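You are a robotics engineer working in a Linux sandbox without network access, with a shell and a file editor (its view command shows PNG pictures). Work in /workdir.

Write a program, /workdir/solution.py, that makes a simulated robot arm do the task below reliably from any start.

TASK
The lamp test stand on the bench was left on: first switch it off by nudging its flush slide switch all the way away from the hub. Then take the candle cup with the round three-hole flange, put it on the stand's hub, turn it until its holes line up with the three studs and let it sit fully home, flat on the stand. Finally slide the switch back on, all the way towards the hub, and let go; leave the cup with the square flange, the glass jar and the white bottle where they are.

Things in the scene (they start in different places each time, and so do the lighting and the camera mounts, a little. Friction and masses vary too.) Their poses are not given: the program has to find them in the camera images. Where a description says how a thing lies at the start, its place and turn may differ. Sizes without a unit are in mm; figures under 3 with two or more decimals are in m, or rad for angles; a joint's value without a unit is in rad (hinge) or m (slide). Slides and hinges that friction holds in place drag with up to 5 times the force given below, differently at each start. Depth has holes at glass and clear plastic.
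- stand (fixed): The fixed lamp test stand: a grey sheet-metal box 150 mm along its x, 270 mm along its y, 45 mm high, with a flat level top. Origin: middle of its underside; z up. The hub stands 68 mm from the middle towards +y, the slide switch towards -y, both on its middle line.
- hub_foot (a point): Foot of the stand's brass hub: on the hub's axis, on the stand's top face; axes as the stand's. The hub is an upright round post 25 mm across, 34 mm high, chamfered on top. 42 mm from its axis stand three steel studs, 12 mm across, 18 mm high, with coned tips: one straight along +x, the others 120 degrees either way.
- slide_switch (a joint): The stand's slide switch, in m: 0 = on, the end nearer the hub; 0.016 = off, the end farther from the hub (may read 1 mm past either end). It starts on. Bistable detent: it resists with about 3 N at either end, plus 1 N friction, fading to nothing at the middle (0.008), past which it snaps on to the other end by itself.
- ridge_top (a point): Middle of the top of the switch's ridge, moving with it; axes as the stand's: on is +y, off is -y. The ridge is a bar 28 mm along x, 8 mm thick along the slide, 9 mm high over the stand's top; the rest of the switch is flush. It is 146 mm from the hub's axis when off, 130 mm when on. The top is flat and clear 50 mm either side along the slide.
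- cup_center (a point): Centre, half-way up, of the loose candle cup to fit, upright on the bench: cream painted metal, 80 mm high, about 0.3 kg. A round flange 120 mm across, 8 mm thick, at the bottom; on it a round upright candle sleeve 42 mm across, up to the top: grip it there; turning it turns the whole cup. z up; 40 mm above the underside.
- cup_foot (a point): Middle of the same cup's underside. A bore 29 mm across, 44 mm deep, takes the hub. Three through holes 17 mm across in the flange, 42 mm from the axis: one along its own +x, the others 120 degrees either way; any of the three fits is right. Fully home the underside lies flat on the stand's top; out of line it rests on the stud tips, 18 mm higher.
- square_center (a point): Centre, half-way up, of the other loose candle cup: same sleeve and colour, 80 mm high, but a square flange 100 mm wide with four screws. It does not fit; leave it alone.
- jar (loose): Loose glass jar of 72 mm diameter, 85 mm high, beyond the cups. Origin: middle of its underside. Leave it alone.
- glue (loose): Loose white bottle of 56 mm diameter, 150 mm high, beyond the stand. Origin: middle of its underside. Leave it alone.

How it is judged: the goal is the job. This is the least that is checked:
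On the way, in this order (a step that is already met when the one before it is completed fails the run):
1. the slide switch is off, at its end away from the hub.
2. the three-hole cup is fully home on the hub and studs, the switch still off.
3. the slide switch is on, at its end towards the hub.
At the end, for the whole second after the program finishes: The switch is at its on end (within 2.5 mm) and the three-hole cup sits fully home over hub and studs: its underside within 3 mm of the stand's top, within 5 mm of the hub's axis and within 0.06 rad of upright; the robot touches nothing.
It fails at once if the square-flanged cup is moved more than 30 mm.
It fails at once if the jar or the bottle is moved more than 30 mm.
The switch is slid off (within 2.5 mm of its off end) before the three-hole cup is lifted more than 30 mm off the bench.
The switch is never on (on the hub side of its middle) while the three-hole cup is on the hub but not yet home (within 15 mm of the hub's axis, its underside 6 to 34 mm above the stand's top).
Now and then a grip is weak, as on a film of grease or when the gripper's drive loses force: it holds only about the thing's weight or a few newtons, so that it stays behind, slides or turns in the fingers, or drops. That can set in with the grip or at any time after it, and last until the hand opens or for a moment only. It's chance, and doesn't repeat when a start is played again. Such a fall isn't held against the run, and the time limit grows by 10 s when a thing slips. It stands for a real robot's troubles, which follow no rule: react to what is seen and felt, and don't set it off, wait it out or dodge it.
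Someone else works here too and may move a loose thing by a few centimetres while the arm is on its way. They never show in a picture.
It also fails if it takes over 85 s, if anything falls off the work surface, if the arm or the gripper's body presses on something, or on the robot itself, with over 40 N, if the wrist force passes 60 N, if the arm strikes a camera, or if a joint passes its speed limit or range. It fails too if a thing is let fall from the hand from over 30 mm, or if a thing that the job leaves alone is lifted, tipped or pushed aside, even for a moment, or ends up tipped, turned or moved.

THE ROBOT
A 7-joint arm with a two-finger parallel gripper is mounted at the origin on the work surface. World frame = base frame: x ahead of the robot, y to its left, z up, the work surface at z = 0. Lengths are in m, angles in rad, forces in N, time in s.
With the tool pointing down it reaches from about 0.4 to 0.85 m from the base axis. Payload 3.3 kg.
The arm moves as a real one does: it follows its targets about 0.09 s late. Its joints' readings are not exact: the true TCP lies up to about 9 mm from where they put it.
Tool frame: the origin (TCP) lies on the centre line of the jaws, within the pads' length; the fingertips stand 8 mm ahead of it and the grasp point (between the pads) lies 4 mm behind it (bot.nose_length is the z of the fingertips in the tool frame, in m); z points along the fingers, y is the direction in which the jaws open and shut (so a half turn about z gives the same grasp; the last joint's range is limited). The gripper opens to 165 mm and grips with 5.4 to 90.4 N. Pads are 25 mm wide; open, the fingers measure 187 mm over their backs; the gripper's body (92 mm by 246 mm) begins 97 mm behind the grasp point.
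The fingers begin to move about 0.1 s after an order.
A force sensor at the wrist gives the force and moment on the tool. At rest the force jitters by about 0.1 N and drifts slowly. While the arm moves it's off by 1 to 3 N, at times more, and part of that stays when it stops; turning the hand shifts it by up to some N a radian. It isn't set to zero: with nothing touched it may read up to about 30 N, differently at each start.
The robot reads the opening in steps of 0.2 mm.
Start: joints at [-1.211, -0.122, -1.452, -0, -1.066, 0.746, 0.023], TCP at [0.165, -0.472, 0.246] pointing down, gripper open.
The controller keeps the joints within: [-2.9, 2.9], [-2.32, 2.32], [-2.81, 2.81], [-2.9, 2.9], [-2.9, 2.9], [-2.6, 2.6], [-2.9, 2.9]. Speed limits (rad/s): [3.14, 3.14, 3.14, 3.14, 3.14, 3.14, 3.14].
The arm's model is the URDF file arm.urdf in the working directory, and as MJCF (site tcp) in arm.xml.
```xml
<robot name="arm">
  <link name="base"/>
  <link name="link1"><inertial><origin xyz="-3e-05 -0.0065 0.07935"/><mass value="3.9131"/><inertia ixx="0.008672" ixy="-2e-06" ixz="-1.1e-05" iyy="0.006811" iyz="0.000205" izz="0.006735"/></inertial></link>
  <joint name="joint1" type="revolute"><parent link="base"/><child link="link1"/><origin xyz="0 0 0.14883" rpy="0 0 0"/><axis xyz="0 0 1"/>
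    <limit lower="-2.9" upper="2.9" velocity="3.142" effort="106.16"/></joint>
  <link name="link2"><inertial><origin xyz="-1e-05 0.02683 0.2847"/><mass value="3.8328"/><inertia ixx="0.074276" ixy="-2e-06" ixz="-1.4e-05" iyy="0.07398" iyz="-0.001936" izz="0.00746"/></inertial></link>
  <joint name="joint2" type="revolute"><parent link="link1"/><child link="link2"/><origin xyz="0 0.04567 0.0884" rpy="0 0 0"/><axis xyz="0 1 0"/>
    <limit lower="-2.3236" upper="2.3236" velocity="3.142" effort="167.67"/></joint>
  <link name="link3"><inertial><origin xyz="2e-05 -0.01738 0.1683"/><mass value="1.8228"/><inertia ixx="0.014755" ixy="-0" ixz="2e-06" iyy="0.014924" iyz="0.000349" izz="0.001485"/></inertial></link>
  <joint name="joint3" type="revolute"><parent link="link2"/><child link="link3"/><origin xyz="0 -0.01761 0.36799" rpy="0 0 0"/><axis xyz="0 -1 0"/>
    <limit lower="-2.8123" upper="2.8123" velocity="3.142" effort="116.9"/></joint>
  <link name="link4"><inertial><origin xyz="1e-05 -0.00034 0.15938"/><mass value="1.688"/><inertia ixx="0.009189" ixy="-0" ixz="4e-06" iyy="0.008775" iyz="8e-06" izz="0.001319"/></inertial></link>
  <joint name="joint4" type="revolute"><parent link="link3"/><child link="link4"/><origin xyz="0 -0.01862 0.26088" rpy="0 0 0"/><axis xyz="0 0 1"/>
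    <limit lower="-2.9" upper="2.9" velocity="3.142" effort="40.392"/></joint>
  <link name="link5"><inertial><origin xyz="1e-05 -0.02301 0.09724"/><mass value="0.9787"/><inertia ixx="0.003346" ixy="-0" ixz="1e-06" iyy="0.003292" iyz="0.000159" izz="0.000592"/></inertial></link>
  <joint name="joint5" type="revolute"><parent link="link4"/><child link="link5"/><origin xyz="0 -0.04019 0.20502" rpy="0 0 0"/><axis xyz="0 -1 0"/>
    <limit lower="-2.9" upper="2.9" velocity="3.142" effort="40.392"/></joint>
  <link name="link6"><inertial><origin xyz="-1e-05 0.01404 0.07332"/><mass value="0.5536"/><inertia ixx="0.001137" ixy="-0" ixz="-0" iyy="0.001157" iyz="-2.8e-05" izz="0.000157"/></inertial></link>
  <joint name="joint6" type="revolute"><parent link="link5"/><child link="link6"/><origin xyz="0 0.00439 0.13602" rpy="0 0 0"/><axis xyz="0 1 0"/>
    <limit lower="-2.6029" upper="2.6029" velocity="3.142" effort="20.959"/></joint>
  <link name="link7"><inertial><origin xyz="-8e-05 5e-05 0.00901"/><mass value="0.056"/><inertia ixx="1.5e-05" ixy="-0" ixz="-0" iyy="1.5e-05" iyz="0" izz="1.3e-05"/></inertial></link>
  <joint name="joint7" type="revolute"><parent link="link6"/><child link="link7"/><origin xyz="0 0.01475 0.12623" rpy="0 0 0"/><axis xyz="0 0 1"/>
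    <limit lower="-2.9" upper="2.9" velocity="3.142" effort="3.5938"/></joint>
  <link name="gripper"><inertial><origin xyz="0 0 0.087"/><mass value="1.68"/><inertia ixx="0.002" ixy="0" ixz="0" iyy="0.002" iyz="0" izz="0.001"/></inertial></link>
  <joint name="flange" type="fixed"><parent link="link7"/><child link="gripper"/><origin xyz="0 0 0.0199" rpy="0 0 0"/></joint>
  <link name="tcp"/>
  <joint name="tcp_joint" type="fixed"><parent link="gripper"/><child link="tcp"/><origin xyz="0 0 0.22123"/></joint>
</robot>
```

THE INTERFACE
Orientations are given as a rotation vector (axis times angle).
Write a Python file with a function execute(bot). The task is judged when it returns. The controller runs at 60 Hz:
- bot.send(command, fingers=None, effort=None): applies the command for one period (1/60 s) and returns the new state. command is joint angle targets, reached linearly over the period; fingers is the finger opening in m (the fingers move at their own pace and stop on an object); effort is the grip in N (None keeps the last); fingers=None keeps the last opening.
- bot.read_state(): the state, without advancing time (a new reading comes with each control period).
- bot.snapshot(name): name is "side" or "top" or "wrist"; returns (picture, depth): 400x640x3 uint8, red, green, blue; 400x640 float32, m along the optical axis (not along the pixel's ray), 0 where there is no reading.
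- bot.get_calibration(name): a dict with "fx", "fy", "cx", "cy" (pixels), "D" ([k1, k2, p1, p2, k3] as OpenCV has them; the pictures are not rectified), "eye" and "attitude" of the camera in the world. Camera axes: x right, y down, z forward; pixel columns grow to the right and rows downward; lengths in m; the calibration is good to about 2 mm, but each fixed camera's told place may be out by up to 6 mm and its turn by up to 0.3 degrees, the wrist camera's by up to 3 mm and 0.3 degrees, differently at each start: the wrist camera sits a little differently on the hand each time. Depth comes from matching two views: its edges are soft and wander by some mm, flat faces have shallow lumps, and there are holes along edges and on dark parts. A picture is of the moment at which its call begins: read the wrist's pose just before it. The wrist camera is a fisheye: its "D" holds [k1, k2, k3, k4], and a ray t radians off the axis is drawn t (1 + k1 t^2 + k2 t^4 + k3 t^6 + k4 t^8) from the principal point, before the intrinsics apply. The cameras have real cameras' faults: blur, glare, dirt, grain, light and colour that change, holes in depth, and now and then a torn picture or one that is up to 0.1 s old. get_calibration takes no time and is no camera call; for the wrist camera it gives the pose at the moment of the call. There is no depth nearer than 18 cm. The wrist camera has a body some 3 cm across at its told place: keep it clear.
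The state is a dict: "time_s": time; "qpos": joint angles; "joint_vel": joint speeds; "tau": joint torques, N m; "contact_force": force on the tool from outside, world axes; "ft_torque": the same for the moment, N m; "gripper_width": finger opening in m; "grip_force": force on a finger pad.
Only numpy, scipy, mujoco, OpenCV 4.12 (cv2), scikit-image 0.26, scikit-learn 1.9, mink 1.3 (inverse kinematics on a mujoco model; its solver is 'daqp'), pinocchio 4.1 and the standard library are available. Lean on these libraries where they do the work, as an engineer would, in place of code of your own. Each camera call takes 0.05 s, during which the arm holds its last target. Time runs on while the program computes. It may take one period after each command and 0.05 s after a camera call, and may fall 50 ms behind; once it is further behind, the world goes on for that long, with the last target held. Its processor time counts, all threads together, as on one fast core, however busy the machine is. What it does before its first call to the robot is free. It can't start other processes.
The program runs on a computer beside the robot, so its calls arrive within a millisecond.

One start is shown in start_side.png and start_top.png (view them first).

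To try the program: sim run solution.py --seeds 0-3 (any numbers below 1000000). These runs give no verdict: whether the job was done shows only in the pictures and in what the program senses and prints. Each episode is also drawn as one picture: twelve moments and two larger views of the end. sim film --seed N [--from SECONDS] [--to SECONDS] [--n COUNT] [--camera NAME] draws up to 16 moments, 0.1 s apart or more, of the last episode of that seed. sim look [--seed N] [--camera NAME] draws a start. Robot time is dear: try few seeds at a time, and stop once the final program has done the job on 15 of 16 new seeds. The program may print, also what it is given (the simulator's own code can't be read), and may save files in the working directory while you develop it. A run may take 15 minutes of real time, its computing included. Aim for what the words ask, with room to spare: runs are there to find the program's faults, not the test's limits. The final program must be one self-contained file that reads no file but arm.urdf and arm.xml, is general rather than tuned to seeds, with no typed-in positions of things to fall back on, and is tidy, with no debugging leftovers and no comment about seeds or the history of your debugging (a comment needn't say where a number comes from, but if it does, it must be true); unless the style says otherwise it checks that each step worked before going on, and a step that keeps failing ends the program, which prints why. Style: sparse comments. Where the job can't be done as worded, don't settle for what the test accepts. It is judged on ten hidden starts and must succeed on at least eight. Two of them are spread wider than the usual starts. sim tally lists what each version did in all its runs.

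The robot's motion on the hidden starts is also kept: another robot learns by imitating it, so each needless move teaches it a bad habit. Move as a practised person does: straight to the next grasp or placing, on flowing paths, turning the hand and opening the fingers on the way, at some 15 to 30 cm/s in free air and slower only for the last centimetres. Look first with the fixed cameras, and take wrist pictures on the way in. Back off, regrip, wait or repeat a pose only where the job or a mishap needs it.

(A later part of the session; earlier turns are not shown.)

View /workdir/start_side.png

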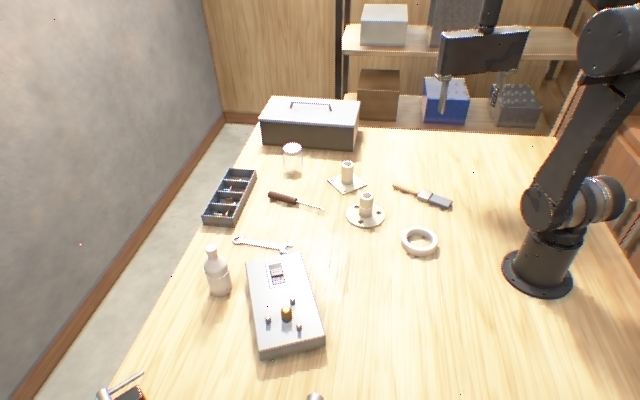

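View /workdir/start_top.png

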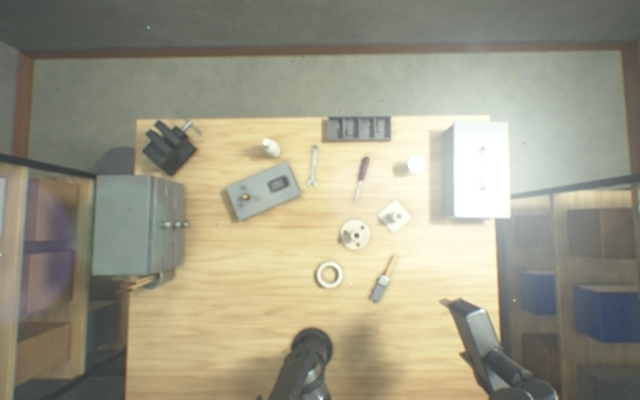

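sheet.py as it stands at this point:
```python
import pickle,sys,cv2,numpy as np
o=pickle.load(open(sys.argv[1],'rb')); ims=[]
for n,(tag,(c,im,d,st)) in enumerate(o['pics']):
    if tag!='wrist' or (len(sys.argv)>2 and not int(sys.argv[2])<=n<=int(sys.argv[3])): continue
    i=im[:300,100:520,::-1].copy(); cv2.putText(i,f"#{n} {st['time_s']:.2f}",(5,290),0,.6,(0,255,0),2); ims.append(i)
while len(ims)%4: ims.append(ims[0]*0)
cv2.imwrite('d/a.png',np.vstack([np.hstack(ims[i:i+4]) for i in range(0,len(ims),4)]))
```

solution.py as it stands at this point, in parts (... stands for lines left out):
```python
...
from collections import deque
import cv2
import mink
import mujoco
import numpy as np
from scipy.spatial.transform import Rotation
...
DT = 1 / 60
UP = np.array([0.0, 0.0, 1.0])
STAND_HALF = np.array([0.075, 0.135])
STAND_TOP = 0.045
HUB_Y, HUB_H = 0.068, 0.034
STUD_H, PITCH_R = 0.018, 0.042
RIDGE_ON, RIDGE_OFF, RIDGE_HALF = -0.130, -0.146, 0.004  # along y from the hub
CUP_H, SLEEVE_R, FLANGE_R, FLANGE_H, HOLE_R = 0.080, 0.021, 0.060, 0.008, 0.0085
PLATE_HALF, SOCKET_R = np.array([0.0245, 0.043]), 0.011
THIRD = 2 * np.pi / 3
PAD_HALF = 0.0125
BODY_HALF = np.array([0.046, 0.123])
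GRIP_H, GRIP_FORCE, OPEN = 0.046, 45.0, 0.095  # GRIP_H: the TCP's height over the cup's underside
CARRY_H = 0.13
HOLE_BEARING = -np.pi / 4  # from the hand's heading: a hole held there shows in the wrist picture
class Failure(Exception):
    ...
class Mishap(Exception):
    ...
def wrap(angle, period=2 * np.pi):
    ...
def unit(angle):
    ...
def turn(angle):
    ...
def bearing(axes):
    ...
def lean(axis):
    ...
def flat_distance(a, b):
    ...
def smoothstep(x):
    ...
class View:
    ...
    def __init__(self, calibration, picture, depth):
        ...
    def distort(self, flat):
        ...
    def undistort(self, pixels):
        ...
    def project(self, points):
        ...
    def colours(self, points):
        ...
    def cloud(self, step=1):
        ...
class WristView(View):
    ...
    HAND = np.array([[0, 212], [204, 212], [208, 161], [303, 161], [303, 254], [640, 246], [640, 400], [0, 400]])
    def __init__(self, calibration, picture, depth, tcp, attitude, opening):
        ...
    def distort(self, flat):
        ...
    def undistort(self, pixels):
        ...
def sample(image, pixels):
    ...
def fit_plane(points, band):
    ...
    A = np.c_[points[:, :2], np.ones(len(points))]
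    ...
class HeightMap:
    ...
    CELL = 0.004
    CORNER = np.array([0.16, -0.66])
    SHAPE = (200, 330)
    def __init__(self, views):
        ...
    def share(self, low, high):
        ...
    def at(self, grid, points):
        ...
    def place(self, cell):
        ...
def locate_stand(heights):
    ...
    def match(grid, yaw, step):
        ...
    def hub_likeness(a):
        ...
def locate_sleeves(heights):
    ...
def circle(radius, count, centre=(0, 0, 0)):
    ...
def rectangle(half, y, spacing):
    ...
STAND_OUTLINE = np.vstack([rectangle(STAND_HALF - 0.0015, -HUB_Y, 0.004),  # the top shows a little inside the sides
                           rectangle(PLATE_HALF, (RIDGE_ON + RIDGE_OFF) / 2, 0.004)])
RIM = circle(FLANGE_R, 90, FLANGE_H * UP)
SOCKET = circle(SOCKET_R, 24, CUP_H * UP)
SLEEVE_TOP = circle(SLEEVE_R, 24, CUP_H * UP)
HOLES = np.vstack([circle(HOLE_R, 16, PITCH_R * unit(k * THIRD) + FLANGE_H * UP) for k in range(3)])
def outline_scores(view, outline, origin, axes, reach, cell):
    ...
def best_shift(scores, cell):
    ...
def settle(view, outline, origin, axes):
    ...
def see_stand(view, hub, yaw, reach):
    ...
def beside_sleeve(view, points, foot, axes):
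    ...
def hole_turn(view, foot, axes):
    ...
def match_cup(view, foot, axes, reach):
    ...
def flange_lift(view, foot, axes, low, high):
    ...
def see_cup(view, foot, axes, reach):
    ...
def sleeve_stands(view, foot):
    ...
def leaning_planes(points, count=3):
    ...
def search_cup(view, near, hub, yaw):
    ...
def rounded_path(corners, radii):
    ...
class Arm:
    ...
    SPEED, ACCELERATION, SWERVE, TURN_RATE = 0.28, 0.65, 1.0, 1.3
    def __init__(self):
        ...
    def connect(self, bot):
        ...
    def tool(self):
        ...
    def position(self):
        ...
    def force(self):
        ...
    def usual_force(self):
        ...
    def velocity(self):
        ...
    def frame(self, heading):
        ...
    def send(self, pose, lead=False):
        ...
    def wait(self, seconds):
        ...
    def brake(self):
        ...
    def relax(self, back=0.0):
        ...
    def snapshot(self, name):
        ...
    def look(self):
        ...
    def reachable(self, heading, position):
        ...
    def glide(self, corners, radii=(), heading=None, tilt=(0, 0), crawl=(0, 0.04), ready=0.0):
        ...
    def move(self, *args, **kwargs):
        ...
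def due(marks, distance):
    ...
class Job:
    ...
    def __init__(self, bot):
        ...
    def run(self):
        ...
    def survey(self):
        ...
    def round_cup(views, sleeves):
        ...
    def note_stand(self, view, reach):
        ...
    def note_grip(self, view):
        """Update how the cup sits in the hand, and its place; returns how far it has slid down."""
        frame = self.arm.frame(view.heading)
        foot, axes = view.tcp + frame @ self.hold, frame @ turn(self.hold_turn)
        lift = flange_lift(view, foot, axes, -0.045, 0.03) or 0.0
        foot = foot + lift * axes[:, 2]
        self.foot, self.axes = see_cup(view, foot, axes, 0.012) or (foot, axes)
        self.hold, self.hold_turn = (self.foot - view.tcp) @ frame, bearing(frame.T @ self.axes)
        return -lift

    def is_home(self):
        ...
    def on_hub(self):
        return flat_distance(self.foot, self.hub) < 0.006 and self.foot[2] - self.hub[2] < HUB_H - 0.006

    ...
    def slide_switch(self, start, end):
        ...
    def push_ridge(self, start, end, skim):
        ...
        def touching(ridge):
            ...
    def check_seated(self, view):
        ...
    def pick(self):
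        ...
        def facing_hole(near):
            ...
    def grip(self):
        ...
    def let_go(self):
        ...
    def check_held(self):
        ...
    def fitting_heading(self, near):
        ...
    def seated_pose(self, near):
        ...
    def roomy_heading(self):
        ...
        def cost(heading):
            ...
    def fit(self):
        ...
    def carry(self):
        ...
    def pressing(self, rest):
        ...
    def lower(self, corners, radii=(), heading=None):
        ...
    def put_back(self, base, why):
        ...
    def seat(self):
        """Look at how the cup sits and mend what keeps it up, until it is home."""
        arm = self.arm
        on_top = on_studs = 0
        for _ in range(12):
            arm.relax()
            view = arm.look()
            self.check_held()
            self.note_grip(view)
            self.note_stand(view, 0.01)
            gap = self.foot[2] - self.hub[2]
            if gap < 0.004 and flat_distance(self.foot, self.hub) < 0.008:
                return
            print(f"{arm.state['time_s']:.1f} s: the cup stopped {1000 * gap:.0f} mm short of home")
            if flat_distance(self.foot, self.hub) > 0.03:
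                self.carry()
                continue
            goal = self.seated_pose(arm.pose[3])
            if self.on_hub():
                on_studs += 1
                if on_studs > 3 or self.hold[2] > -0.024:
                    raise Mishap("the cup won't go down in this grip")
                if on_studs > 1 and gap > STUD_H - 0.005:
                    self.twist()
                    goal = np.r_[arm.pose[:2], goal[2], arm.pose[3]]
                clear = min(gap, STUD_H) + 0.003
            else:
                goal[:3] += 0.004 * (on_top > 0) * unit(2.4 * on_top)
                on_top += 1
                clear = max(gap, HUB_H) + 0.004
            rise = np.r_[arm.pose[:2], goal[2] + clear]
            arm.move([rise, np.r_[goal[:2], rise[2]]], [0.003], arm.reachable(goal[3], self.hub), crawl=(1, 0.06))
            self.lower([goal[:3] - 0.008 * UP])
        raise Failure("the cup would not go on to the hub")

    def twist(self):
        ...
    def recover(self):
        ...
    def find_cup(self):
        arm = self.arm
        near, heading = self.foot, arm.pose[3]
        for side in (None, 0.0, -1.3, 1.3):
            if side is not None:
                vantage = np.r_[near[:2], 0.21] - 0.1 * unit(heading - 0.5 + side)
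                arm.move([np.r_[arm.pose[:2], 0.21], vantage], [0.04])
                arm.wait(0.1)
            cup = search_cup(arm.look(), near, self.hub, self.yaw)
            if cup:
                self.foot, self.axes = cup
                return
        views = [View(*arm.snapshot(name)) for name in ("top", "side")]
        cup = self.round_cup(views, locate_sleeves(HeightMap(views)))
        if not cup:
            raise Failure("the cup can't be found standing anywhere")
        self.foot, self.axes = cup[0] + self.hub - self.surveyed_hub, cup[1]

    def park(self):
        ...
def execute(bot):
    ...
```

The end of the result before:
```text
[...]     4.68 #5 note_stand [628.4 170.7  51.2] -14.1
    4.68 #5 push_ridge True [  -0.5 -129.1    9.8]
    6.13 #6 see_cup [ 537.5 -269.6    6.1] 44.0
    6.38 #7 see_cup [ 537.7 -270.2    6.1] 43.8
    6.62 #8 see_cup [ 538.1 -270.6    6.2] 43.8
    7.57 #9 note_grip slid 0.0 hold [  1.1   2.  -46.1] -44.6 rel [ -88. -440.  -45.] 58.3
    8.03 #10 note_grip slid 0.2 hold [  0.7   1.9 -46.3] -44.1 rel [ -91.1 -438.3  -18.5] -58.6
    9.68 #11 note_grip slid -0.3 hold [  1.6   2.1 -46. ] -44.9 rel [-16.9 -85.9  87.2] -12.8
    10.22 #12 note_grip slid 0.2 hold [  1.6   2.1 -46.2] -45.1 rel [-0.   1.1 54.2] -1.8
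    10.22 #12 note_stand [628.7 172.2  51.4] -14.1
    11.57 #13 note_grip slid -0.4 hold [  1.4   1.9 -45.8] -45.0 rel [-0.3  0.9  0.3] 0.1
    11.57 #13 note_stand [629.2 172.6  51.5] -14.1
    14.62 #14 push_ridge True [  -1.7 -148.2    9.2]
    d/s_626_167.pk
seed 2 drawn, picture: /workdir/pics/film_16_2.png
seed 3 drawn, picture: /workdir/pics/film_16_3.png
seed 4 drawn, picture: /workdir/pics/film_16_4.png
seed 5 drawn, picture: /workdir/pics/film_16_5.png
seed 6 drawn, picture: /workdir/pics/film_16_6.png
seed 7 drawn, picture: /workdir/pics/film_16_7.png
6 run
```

```bash
cd /workdir; cat > inj.py <<'E'

def _hook(job):
    arm=job.arm; st={'n':0,'on':False}; G=globals()
    c0=job.carry; b0=arm.bot
    def mode(): return MODES.get(int(round(job.surveyed_hub[0]*1e3)+2)//5 if 0 else min(MODES,key=lambda k:abs(k[0]-job.surveyed_hub[0]*1e3)+abs(k[1]-job.surveyed_hub[1]*1e3)))
    def carry():
        m=mode()
        if not st['on']:
            print('MODE',m); st['start']=arm.position
            if m[0]=='turn':
                job.hold_turn+=m[1]; G['hole_turn']=lambda *a:(0,0)
            if m[0]=='hub':
                job.hub=job.hub+[m[1],m[2],0]; G['see_stand']=lambda *a:None
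        st['on']=True; c0()
    job.carry=carry
    class B:
        def __getattr__(s,k): return getattr(b0,k)
        def send(s,q,fingers=None,effort=None):
            if st['on']:
                m=mode(); p=arm.position
                if st['n']==0:
                    if m[0]=='lift' and p[2]-st['start'][2]>m[1]: st['n']=1
                    if m[0]=='drop' and flat_distance(p,job.hub)<m[1]: st['n']=1
                    if st['n']: print('inject',arm.state['time_s'])
                if 0<st['n']<=m[2]: st['n']+=1; fingers=0.045
            return b0.send(q,fingers=fingers,effort=effort)
    arm.bot=B()
S={0:(555,304),1:(595,269),2:(482,121),3:(485,278),4:(567,153),5:(651,261),6:(446,161),7:(626,168)}
E
mk(){ cat solution.py dev_tail.py inj.py > inject.py; echo "MODES={S[k]:v for k,v in $1.items()}" >> inject.py; }
mk "{0:('lift',.003,25),1:('drop',.45,14),3:('drop',.27,14),4:('turn',.45,0),5:('hub',.007,-.007)}"; sed -i 's/if 0<st\[.n.\]<=m\[2\]/if 0<st["n"]<=m[2]/' inject.py; sim run inject.py --seeds 0,1,3,4,5 | grep -v -E "drawn|#[2-9] "
```

```text
seed 0: ran (19.12 s, 0.2 s of it while the program computed)
  peaks (forces smoothed over 0.04 s; joint_speed as a share of its limit): {'wrist_N': 12.66, 'joint_speed': 0.33}
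  printed:
    MODE ('lift', 0.003, 25)
    inject 8.0
    8.7 s: the cup slipped out of the fingers
    DONE 17.82
    0.10 #1 survey [554.7 303.6  45. ] -25.0 cup [ 478. -122.    0.] -40.5
    8.42 #10 note_grip slid -0.0 hold [  3.    9.9 -46.5] -51.6 rel [ -70.8 -415.7    8.8] -22.3
    9.07 #11 find_cup [ 480.1 -114.2    6.9] [  0.4  -1.1 100. ]
    10.18 #12 note_grip slid 0.9 hold [ -0.5   0.4 -46.8] -43.5 rel [ -77.7 -422.1  -45.6] -14.8
    10.65 #13 note_grip slid -0.1 hold [ -0.5   0.7 -46.8] -43.7 rel [ -80.3 -421.2  -17.9] -14.4
    12.25 #14 note_grip slid -0.4 hold [ -0.2   0.4 -46.4] -43.8 rel [-14.2 -82.8  87.3] -3.4
    12.77 #15 note_grip slid 0.1 hold [ -0.    0.2 -46.5] -43.5 rel [ 0.2  1.  54.8] -0.0
      stand NONE
    12.77 #15 note_stand [557.5 307.6  51.6] -25.4
    14.07 #16 note_grip slid -0.0 hold [ -0.4   0.2 -46.5] -43.5 rel [-1.3  1.8  0.3] 0.0
      stand NONE
    14.07 #16 note_stand [557.5 307.6  51.8] -25.4
    17.07 #17 push_ridge True [  -0.8 -144.4    9.6]
    d/s_554_303.pk
seed 1: ran (21.27 s, 0.24 s of it while the program computed)
  peaks (forces smoothed over 0.04 s; joint_speed as a share of its limit): {'wrist_N': 18.19, 'joint_speed': 0.38}
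  printed:
    MODE ('drop', 0.45, 14)
    inject 9.6417
    10.3 s: the cup slipped out of the fingers
    DONE 19.98
    0.10 #1 survey [595.4 268.6  45. ] 23.0 cup [ 582. -314.    0.] 57.0
    8.86 #10 note_grip slid 0.1 hold [  1.    3.7 -46.5] -44.7 rel [ -11.1 -573.   -19.6] 37.0
    10.66 #11 find_cup [608.5 -59.8   6.9] [  0.3   0.  100. ]
    10.79 #12 see_cup [608.6 -59.9   7. ] -26.3
    11.04 #13 see_cup [608.6 -59.6   7. ] -26.1
    11.28 #14 see_cup [609.2 -59.6   7. ] -26.1
    12.56 #15 note_grip slid 0.2 hold [  1.4   3.5 -46.1] -44.9 rel [  11.9 -324.9  -45.4] -48.5
    13.03 #16 note_grip slid 0.1 hold [  1.2   3.8 -46.3] -45.0 rel [   8.  -324.3  -19.1] -45.8
    14.26 #17 note_grip slid -0.2 hold [  1.5   3.6 -46.1] -45.0 rel [  3.3 -84.2  87.2] -13.0
    14.78 #18 note_grip slid 0.0 hold [  1.5   3.7 -46.1] -45.2 rel [-0.1  1.3 54.6] -2.0
    14.78 #18 note_stand [595.3 274.3  52.2] 22.7
    16.23 #19 note_grip slid -0.2 hold [  1.3   3.5 -45.9] -45.4 rel [ 1.  -0.5 -0.2] -0.3
    16.23 #19 note_stand [595.5 274.2  52.1] 22.7
    19.23 #20 push_ridge True [   0.6 -150.    10.5]
    d/s_595_268.pk
seed 3: ran (14.85 s, 0.5 s of it while the program computed)
  peaks (forces smoothed over 0.04 s; joint_speed as a share of its limit): {'wrist_N': 12.23, 'joint_speed': 0.27}; upsets: ['candle_cup was moved 25 mm at 1.8 s']
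  printed:
    MODE ('drop', 0.27, 14)
    inject 8.55
    9.2 s: the cup slipped out of the fingers
    stopped the cup can't be found standing anywhere
    0.10 #1 survey [485.3 277.8  45. ] 4.0 cup [ 530. -110.    0.] -33.0
    7.88 #10 note_grip slid 0.1 hold [  0.5   1.4 -46.4] -44.0 rel [  29.1 -359.8  -18.4] -36.3
    d/s_485_277.pk
seed 4: ran (19.61 s, 0.19 s of it while the program computed)
  peaks (forces smoothed over 0.04 s; joint_speed as a share of its limit): {'wrist_N': 23.07, 'joint_speed': 0.38}
  printed:
    MODE ('turn', 0.45, 0)
    10.3 s: the cup stopped 18 mm short of home
    10.9 s: the cup stopped 19 mm short of home
    DONE 18.31
    0.10 #1 survey [567.5 153.   45. ] -22.0 cup [ 550. -210.    0.] -7.5
    7.56 #10 note_grip slid 0.3 hold [  0.7   2.  -46.4] -18.6 rel [ -20.9 -357.8  -18.9] 39.6
    8.89 #11 note_grip slid -0.6 hold [  0.4   1.  -45.8] -18.6 rel [ -4.5 -88.4  87.3] 10.5
    9.43 #12 note_grip slid -0.1 hold [  0.6   0.9 -45.7] -18.6 rel [ 0.5  2.6 56.9] 1.8
    9.43 #12 note_stand [572.8 158.4  48.6] -22.1
    10.32 #13 note_grip slid 0.1 hold [  0.5   0.7 -45.8] -18.6 rel [-0.1 -0.3 18.4] 0.0
    10.32 #13 note_stand [573.4 158.9  48.7] -22.1
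    10.94 #14 note_grip slid -0.2 hold [  0.4   0.7 -45.6] -18.6 rel [-0.7 -0.8 18.6] 0.0
    10.94 #14 note_stand [573.5 158.8  48.7] -22.0
    14.43 #15 note_grip slid 0.1 hold [  0.8   1.3 -45.7] -18.6 rel [-1.2 -0.4  0.2] 26.1
    14.43 #15 note_stand [571.9 157.5  48.7] -22.5
    17.56 #16 push_ridge True [  -0.1 -147.7   10.4]
    d/s_567_153.pk
seed 5: ran (25.47 s, 0.17 s of it while the program computed)
  peaks (forces smoothed over 0.04 s; joint_speed as a share of its limit): {'wrist_N': 21.67, 'joint_speed': 0.24}
  printed:
    MODE ('hub', 0.007, -0.007)
    11.3 s: the cup stopped 34 mm short of home
    12.0 s: the cup stopped 33 mm short of home
    12.8 s: the cup stopped 34 mm short of home
    13.5 s: the cup stopped 34 mm short of home
    14.4 s: the cup stopped 33 mm short of home
    15.2 s: the cup stopped 34 mm short of home
    16.1 s: the cup stopped 34 mm short of home
    17.8 s: the cup stopped -0 mm short of home
    19.3 s: the cup stopped 34 mm short of home
    20.2 s: the cup stopped 33 mm short of home
    21.9 s: the cup stopped -0 mm short of home
    23.4 s: the cup stopped 34 mm short of home
    stopped the cup would not go on to the hub
    0.10 #1 survey [651.  260.8  45. ] -11.0 cup [ 562. -218.    0.] 9.0
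    8.47 #10 note_grip slid 0.4 hold [  0.1   1.4 -47.2] -44.8 rel [ -99.6 -468.1  -19.6] 20.1
    10.23 #11 note_grip slid -0.6 hold [ -0.1   0.5 -46.6] -44.7 rel [-16.7 -85.9  87.7] 4.0
    10.77 #12 note_grip slid -0.0 hold [ -0.2   0.4 -46.6] -44.6 rel [-0.1  1.5 54.7] 0.7
    10.77 #12 note_stand [661.7 259.4  51.3] -12.0
    11.28 #13 note_grip slid 0.2 hold [ -0.5   0.4 -46.8] -44.7 rel [ 0.2  0.3 33.6] 0.2
    11.28 #13 note_stand [661.7 259.4  51.4] -12.0
    12.00 #14 note_grip slid 0.2 hold [ -0.5   0.4 -46.9] -44.6 rel [ 0.4  0.1 33.4] 0.1
    12.00 #14 note_stand [661.7 259.4  51.5] -12.0
    12.75 #15 note_grip slid -0.1 hold [ -0.4   0.3 -46.8] -44.7 rel [-2.9  1.1 33.5] -0.2
    12.75 #15 note_stand [661.7 259.4  51.5] -12.0
    13.53 #16 note_grip slid -0.2 hold [ -0.2   0.4 -46.6] -44.5 rel [ 1.3 -4.6 33.9] 0.0
    13.53 #16 note_stand [661.7 259.4  51.5] -12.0
    14.38 #17 note_grip slid 0.3 hold [ -0.8   0.3 -46.9] -44.7 rel [ 2.8  4.6 33.2] -0.0
    14.38 #17 note_stand [661.7 259.4  51.5] -12.0
    15.20 #18 note_grip slid -0.3 hold [ -0.3   0.4 -46.6] -44.7 rel [-3.7  0.1 33.8] 0.0
    15.20 #18 note_stand [661.7 259.4  51.5] -12.0
    16.05 #19 note_grip slid 0.1 hold [ -0.5   0.4 -46.7] -44.6 rel [ 4.7 -3.8 33.6] 0.1
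    16.05 #19 note_stand [661.7 259.4  51.5] -12.0
    17.82 #20 note_grip slid -0.2 hold [  0.1   0.7 -46.6] -45.0 rel [-6.1  8.  -0.3] -0.3
    17.82 #20 note_stand [661.7 259.4  51.5] -12.0
    19.32 #21 note_grip slid -0.1 hold [ -0.    0.4 -46.5] -44.7 rel [-1.8 -3.4 33.9] 0.5
    19.32 #21 note_stand [661.7 259.4  51.5] -12.0
    20.17 #22 note_grip slid 0.4 hold [ -0.7   0.4 -46.9] -44.7 rel [ 4.3  1.1 33.3] -0.1
    20.17 #22 note_stand [661.7 259.4  51.5] -12.0
    21.92 #23 note_grip slid -0.3 hold [  0.1   0.8 -46.6] -45.2 rel [-6.1  8.1 -0.3] -0.4
    21.92 #23 note_stand [661.7 259.4  51.5] -12.0
    23.43 #24 note_grip slid 0.0 hold [ -0.3   0.5 -46.6] -44.7 rel [ 2.1 -3.5 33.7] 0.7
    23.43 #24 note_stand [661.7 259.4  51.5] -12.0
    d/s_650_260.pk
5 run
```

```bash
cd /workdir; python sheet.py d/s_485_277.pk 10 20; sim film --seed 3 --from 8.5 --to 10 --n 12 --camera side; python - <<'E'
import pickle,cv2,numpy as np
o=pickle.load(open('d/s_554_303.pk','rb')); ims=[]
for n in (9,10,11,15,16):
    c,im,d,st=o['pics'][n][1]; z=cv2.applyColorMap(np.clip((d-.15)/.25*255,0,255).astype('u1'),cv2.COLORMAP_TURBO); z[d==0]=0
    ims.append(cv2.resize(np.vstack([im[100:290,240:440,::-1],z[100:290,240:440]]),None,fx=2,fy=2))
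cv2.imwrite('d/b.png',np.hstack(ims))
E
```

View /workdir/d/a.png

View /workdir/d/b.png

```text
picture: /workdir/pics/part_0_3.png
```

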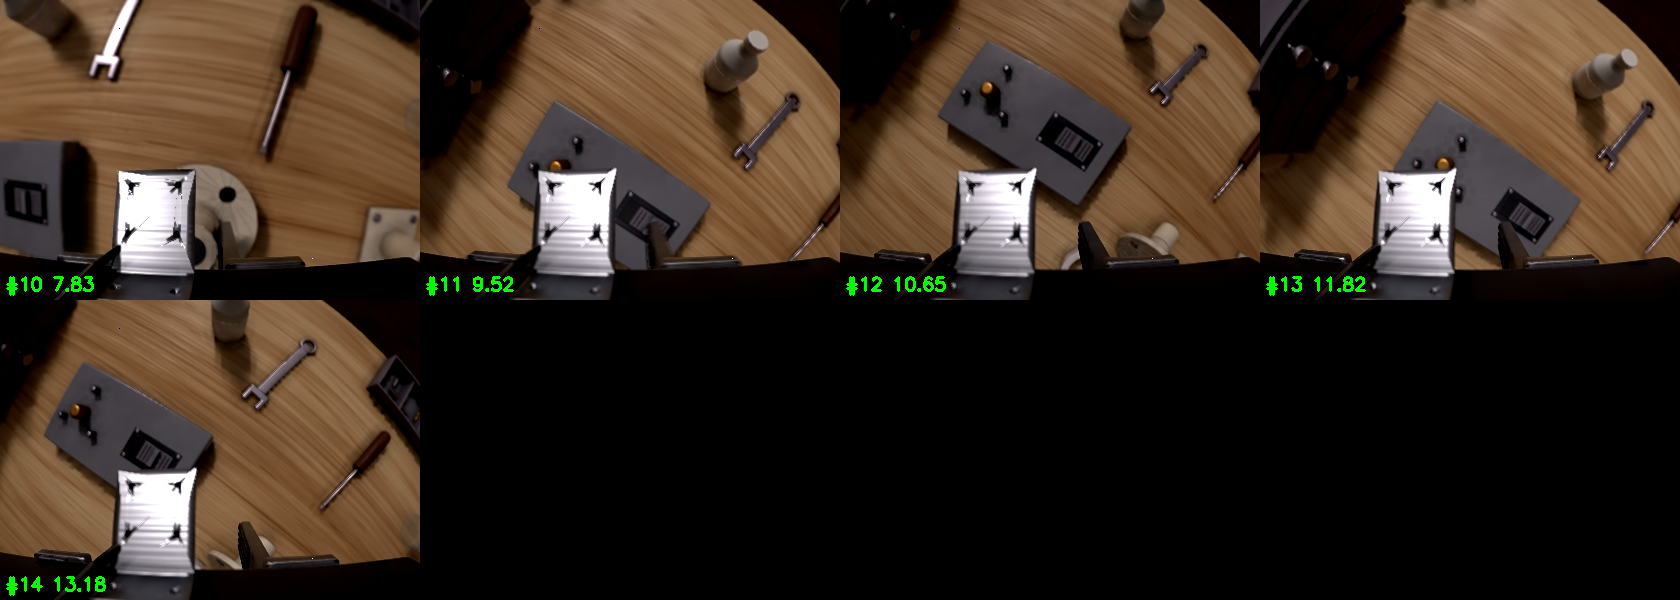

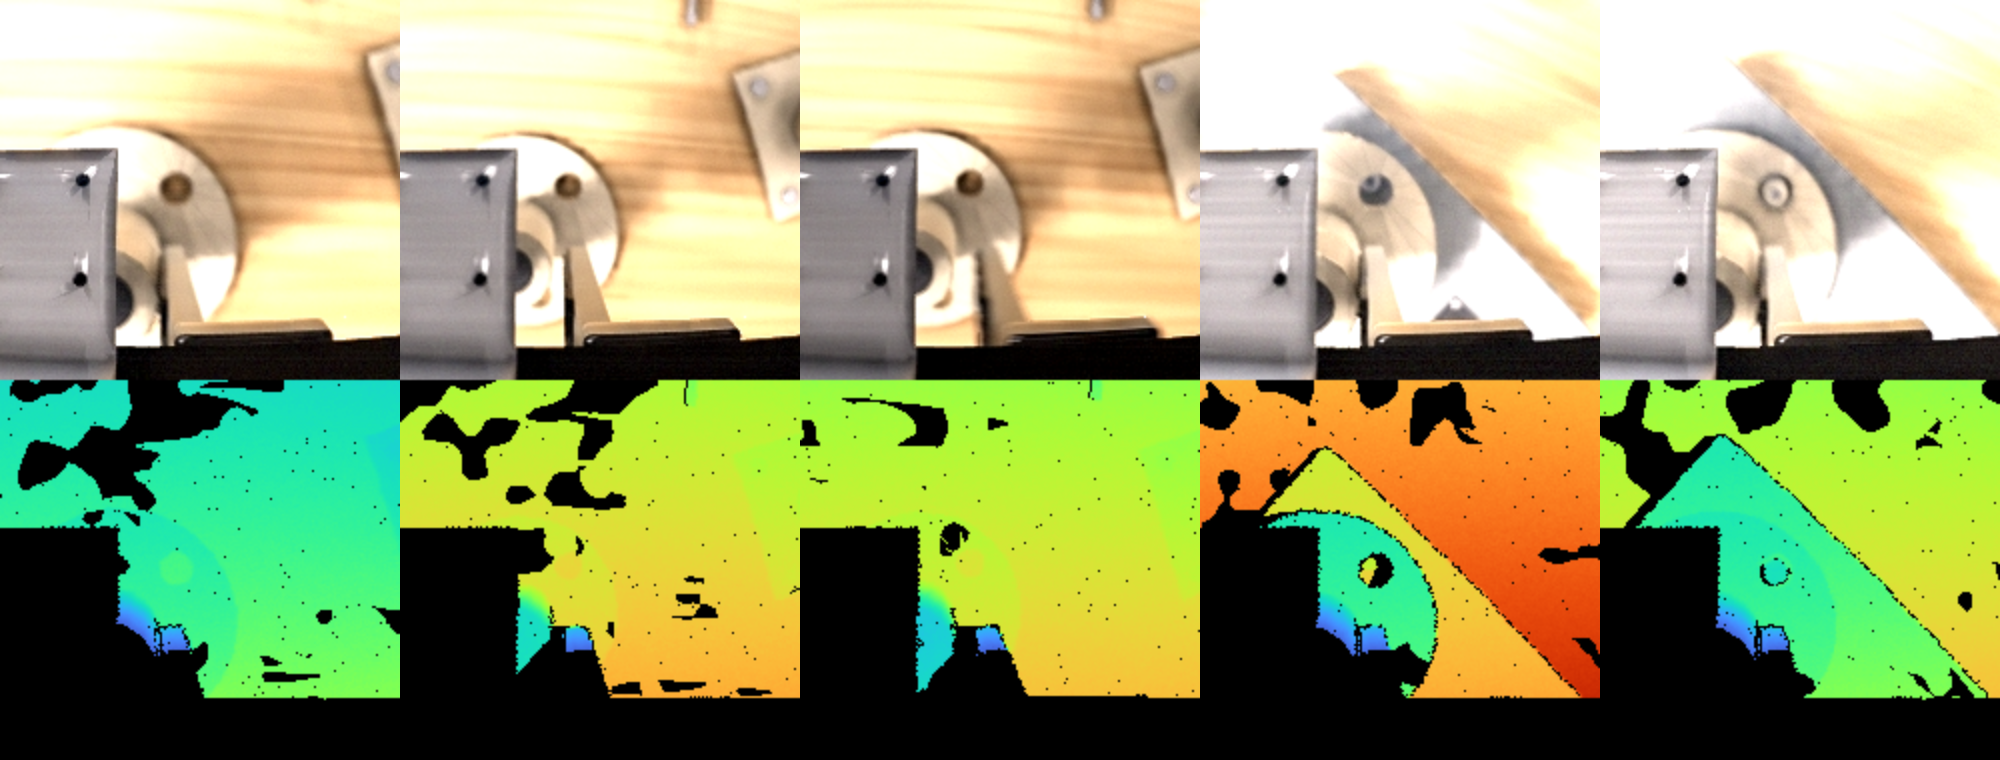

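```bash
cd /workdir; python - <<'E'
s=open('solution.py').read()
def R(a,b):
    global s
    assert s.count(a)==1,a
    s=s.replace(a,b)
R("flange_lift(view, foot, axes, -0.045, 0.03) or 0.0","flange_lift(view, foot, axes, -0.08, 0.03) or 0.0")
R('''            if gap < 0.004 and flat_distance(self.foot, self.hub) < 0.008:
                return
''','''            if gap < HUB_H - 0.008 and flat_distance(self.foot, self.hub) < 0.02:  # only the bore lets it this low
                self.hub = np.r_[self.foot[:2], self.hub[2]]
                if gap < 0.004:
                    return
''')
R("goal[:3] += 0.004 * (on_top > 0) * unit(2.4 * on_top)","goal[:3] += 0.004 * np.sqrt(on_top) * unit(2.4 * on_top)")
R("self.foot[2] - self.hub[2] < HUB_H - 0.006","self.foot[2] - self.hub[2] < HUB_H - 0.008")
R("        for _ in range(12):\n            arm.relax()","        for _ in range(16):\n            arm.relax()")
R("self.foot, self.axes = cup[0] + self.hub - self.surveyed_hub, cup[1]","self.foot, self.axes = cup[0] + self.hub - self.surveyed_hub, cup[1]")
open('solution.py','w').write(s)
E
mk(){ cat solution.py dev_tail.py inj.py > inject.py; echo "MODES={S[k]:v for k,v in $1.items()}" >> inject.py; }
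mk "{2:('drop',.21,12),3:('drop',.13,12),4:('drop',.06,12),6:('drop',.003,12),7:('drop',.3,4)}"; sim run inject.py --seeds 2,3,4,6,7 | grep -v -E "#[2-9] "
```

```text
seed 2: ran (15.56 s, 0.56 s of it while the program computed)
  peaks (forces smoothed over 0.04 s; joint_speed as a share of its limit): {'wrist_N': 14.19, 'joint_speed': 0.34}; upsets: ['candle_cup was moved 19 mm at 5.9 s']
  printed:
    MODE ('drop', 0.21, 12)
    inject 9.3
    9.9 s: the cup slipped out of the fingers
    stopped the cup can't be found standing anywhere
    0.10 #1 survey [482.4 121.5  45. ] -21.0 cup [ 598. -386.    0.] 46.6
    7.87 #10 note_grip slid 0.3 hold [  0.9   1.  -45.3] -44.4 rel [ 127.9 -507.3  -18.6] -50.3
    d/s_482_121.pk
seed 3: ran (19.69 s, 0.11 s of it while the program computed)
  peaks (forces smoothed over 0.04 s; joint_speed as a share of its limit): {'wrist_N': 24.51, 'joint_speed': 0.4}; upsets: ['candle_cup was moved 25 mm at 1.7 s']
  printed:
    MODE ('drop', 0.13, 12)
    inject 8.9417
    9.5 s: the cup slipped out of the fingers
    DONE 18.39
    0.10 #1 survey [485.3 277.8  45. ] 4.0 cup [ 530. -110.    0.] -33.0
    7.78 #10 note_grip slid 0.2 hold [  0.5   1.5 -46.5] -43.9 rel [  29.2 -359.8  -18.5] -36.4
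    9.12 #11 note_grip slid 2.3 hold [  1.    1.5 -48.8] -44.6 rel [  6.9 -86.1  84.2] -9.8
    9.89 #12 find_cup [492.6 232.9  72.9] [  4.8 -31.6  94.8]
    10.22 #13 see_cup [492.4 233.   72.9] -2.7
    10.56 #14 see_cup [491.7 229.7  71.8] -2.4
    10.84 #15 see_cup [492.2 228.7  72.5] -2.7
    12.14 #16 note_grip slid 0.0 hold [  0.9   0.5 -45.6] -43.2 rel [  3.2 -49.9  20.8] -6.4
    12.61 #17 note_grip slid 0.6 hold [  1.5   1.8 -46.2] -44.1 rel [  2.  -52.6  46.3] -6.3
    12.69 #18 note_grip slid -0.2 hold [  1.7   2.  -46. ] -44.4 rel [  2.2 -47.5  63.9] -5.8
    13.22 #19 note_grip slid -0.2 hold [  1.7   1.5 -45.9] -45.0 rel [-2.  4. 56.] -1.1
    13.22 #19 note_stand [488.8 283.1  52.6] 4.2
    14.61 #20 note_grip slid 0.8 hold [ -1.4   1.3 -46.6] -44.3 rel [-0.5 -0.1 -0. ] 0.5
    14.61 #20 note_stand [489.  283.6  52.8] 4.3
    17.64 #21 push_ridge True [  -0.5 -148.6    9.3]
    d/s_485_277.pk
seed 4: ran (12.62 s, 0.42 s of it while the program computed)
  peaks (forces smoothed over 0.04 s; joint_speed as a share of its limit): {'wrist_N': 37.69, 'joint_speed': 0.42}
  printed:
    MODE ('drop', 0.06, 12)
    inject 8.9417
    9.4 s: the cup slipped out of the fingers
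    10.1 s: the fingers struck something on the way down
    10.3 s: the fingers struck something on the way down
    10.7 s: the fingers struck something on the way down
    10.9 s: the fingers struck something on the way down
    11.3 s: the fingers struck something on the way down
    stopped the cup could not be fitted in six tries
    0.10 #1 survey [567.5 153.   45. ] -22.0 cup [ 550. -210.    0.] -7.5
    7.54 #10 note_grip slid 0.3 hold [  0.4   1.8 -46.4] -43.8 rel [ -20.9 -357.9  -19. ] 15.5
    8.88 #11 note_grip slid -0.5 hold [  0.2   1.2 -45.9] -43.8 rel [ -4.5 -88.4  87.2] 4.3
    9.78 #13 find_cup [572.  157.7  76.4] [ 25.6 -37.5  89.1]
    10.21 #14 find_cup [571.8 156.5  75.5] [ 23.3 -40.   88.6]
    10.41 #15 find_cup [571.6 157.3  74.6] [ 21.8 -38.1  89.9]
    10.81 #16 find_cup [571.5 157.4  73.9] [ 21.2 -37.7  90.2]
    11.01 #17 find_cup [571.5 157.4  74.1] [ 21.1 -37.7  90.2]
    d/s_567_153.pk
seed 6: ran (18.51 s, 0.19 s of it while the program computed)
  peaks (forces smoothed over 0.04 s; joint_speed as a share of its limit): {'wrist_N': 51.01, 'joint_speed': 0.45}
  printed:
    MODE ('drop', 0.003, 12)
    inject 9.925
    10.4 s: the cup slipped out of the fingers
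    11.1 s: the fingers struck something on the way down
    DONE 17.21
    0.10 #1 survey [446.3 161.5  45. ] -7.0 cup [ 598. -294.    0.] -22.5
    7.81 #10 note_grip slid 0.5 hold [  0.7   0.8 -45.9] -44.8 rel [ 149.2 -452.2  -18.9] -15.6
    9.57 #11 note_grip slid -0.4 hold [  0.9   0.9 -45.5] -44.8 rel [ 28.5 -78.8  88. ] -2.7
    10.09 #12 note_grip slid 0.7 hold [  1.    0.8 -46.3] -45.1 rel [-0.3  1.5 54.9] -0.4
    10.09 #12 note_stand [449.4 165.4  53.2] -7.6
    10.78 #13 find_cup [448.7 164.8  56.1] [ 0.1  3.9 99.9]
    11.12 #14 find_cup [449.  164.5  56.1] [-2.6  3.2 99.9]
    11.21 #15 see_cup [449.4 165.1  56.1] 0.0
    11.69 #16 see_cup [448.7 164.7  56.1] -11.5
    12.06 #17 see_cup [448.4 164.6  56.1] -11.5
    13.36 #18 note_grip slid 2.8 hold [  1.1   0.4 -48.7] -45.0 rel [ 0.  -0.6  0.2] -4.1
    13.47 #19 note_grip slid 0.1 hold [  1.    0.4 -48.8] -45.0 rel [-0.1 -0.6  0. ] -4.1
    13.47 #19 note_stand [449.1 163.4  53.2] -7.3
    16.46 #20 push_ridge True [   0.1 -148.     9.4]
    d/s_446_161.pk
seed 7: ran (24.29 s, 0.26 s of it while the program computed)
  peaks (forces smoothed over 0.04 s; joint_speed as a share of its limit): {'wrist_N': 19.55, 'joint_speed': 0.36}
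  printed:
    MODE ('drop', 0.3, 4)
    inject 8.7917
    9.2 s: the cup slipped out of the fingers
    11.1 s: the fingers struck something on the way down
    14.1 s: the fingers struck something on the way down
    17.1 s: the fingers struck something on the way down
    20.0 s: the fingers struck something on the way down
    23.0 s: the fingers struck something on the way down
    stopped the cup could not be fitted in six tries
    0.10 #1 survey [626.5 168.   45. ] -14.0 cup [ 538. -274.    0.] 45.0
    7.92 #10 note_grip slid 0.3 hold [  0.7   2.  -46.4] -44.1 rel [ -91.  -438.3  -18.6] -58.7
    9.62 #11 find_cup [582.6 -40.4  44.3] [-10.5 -44.9  88.7]
    9.76 #12 see_cup [582.6 -40.4  44.3] -37.1
    10.24 #13 see_cup [580.6 -43.9  42.4] -36.3
    10.54 #14 see_cup NONE
    12.66 #16 find_cup [581.4 -41.   42.8] [-11.8 -45.9  88. ]
    13.06 #17 see_cup [581.6 -41.4  42.6] -37.6
    13.34 #18 see_cup [581.3 -42.7  42.1] -37.3
    13.59 #19 see_cup NONE
    15.66 #21 find_cup [581.7 -39.8  43.2] [-12.  -46.7  87.6]
    16.07 #22 see_cup [581.9 -40.4  42.9] -37.3
    16.34 #23 see_cup [581.6 -41.6  42.5] -36.9
    16.59 #24 see_cup NONE
    18.61 #26 find_cup [581.9 -38.8  43.4] [-12.2 -47.7  87. ]
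    19.02 #27 see_cup [582.2 -39.2  43.2] -36.8
    19.31 #28 see_cup [581.8 -40.6  42.6] -36.2
    19.56 #29 see_cup NONE
    21.56 #31 find_cup [582.  -37.3  44. ] [-12.2 -48.7  86.5]
    21.98 #32 see_cup [582.3 -38.   43.6] -36.2
    22.26 #33 see_cup [582.  -39.4  43.2] -35.6
    22.51 #34 see_cup NONE
    d/s_626_167.pk
seed 2 drawn, picture: /workdir/pics/film_26_2.png
seed 3 drawn, picture: /workdir/pics/film_26_3.png
seed 4 drawn, picture: /workdir/pics/film_26_4.png
seed 6 drawn, picture: /workdir/pics/film_26_6.png
seed 7 drawn, picture: /workdir/pics/film_26_7.png
5 run
```

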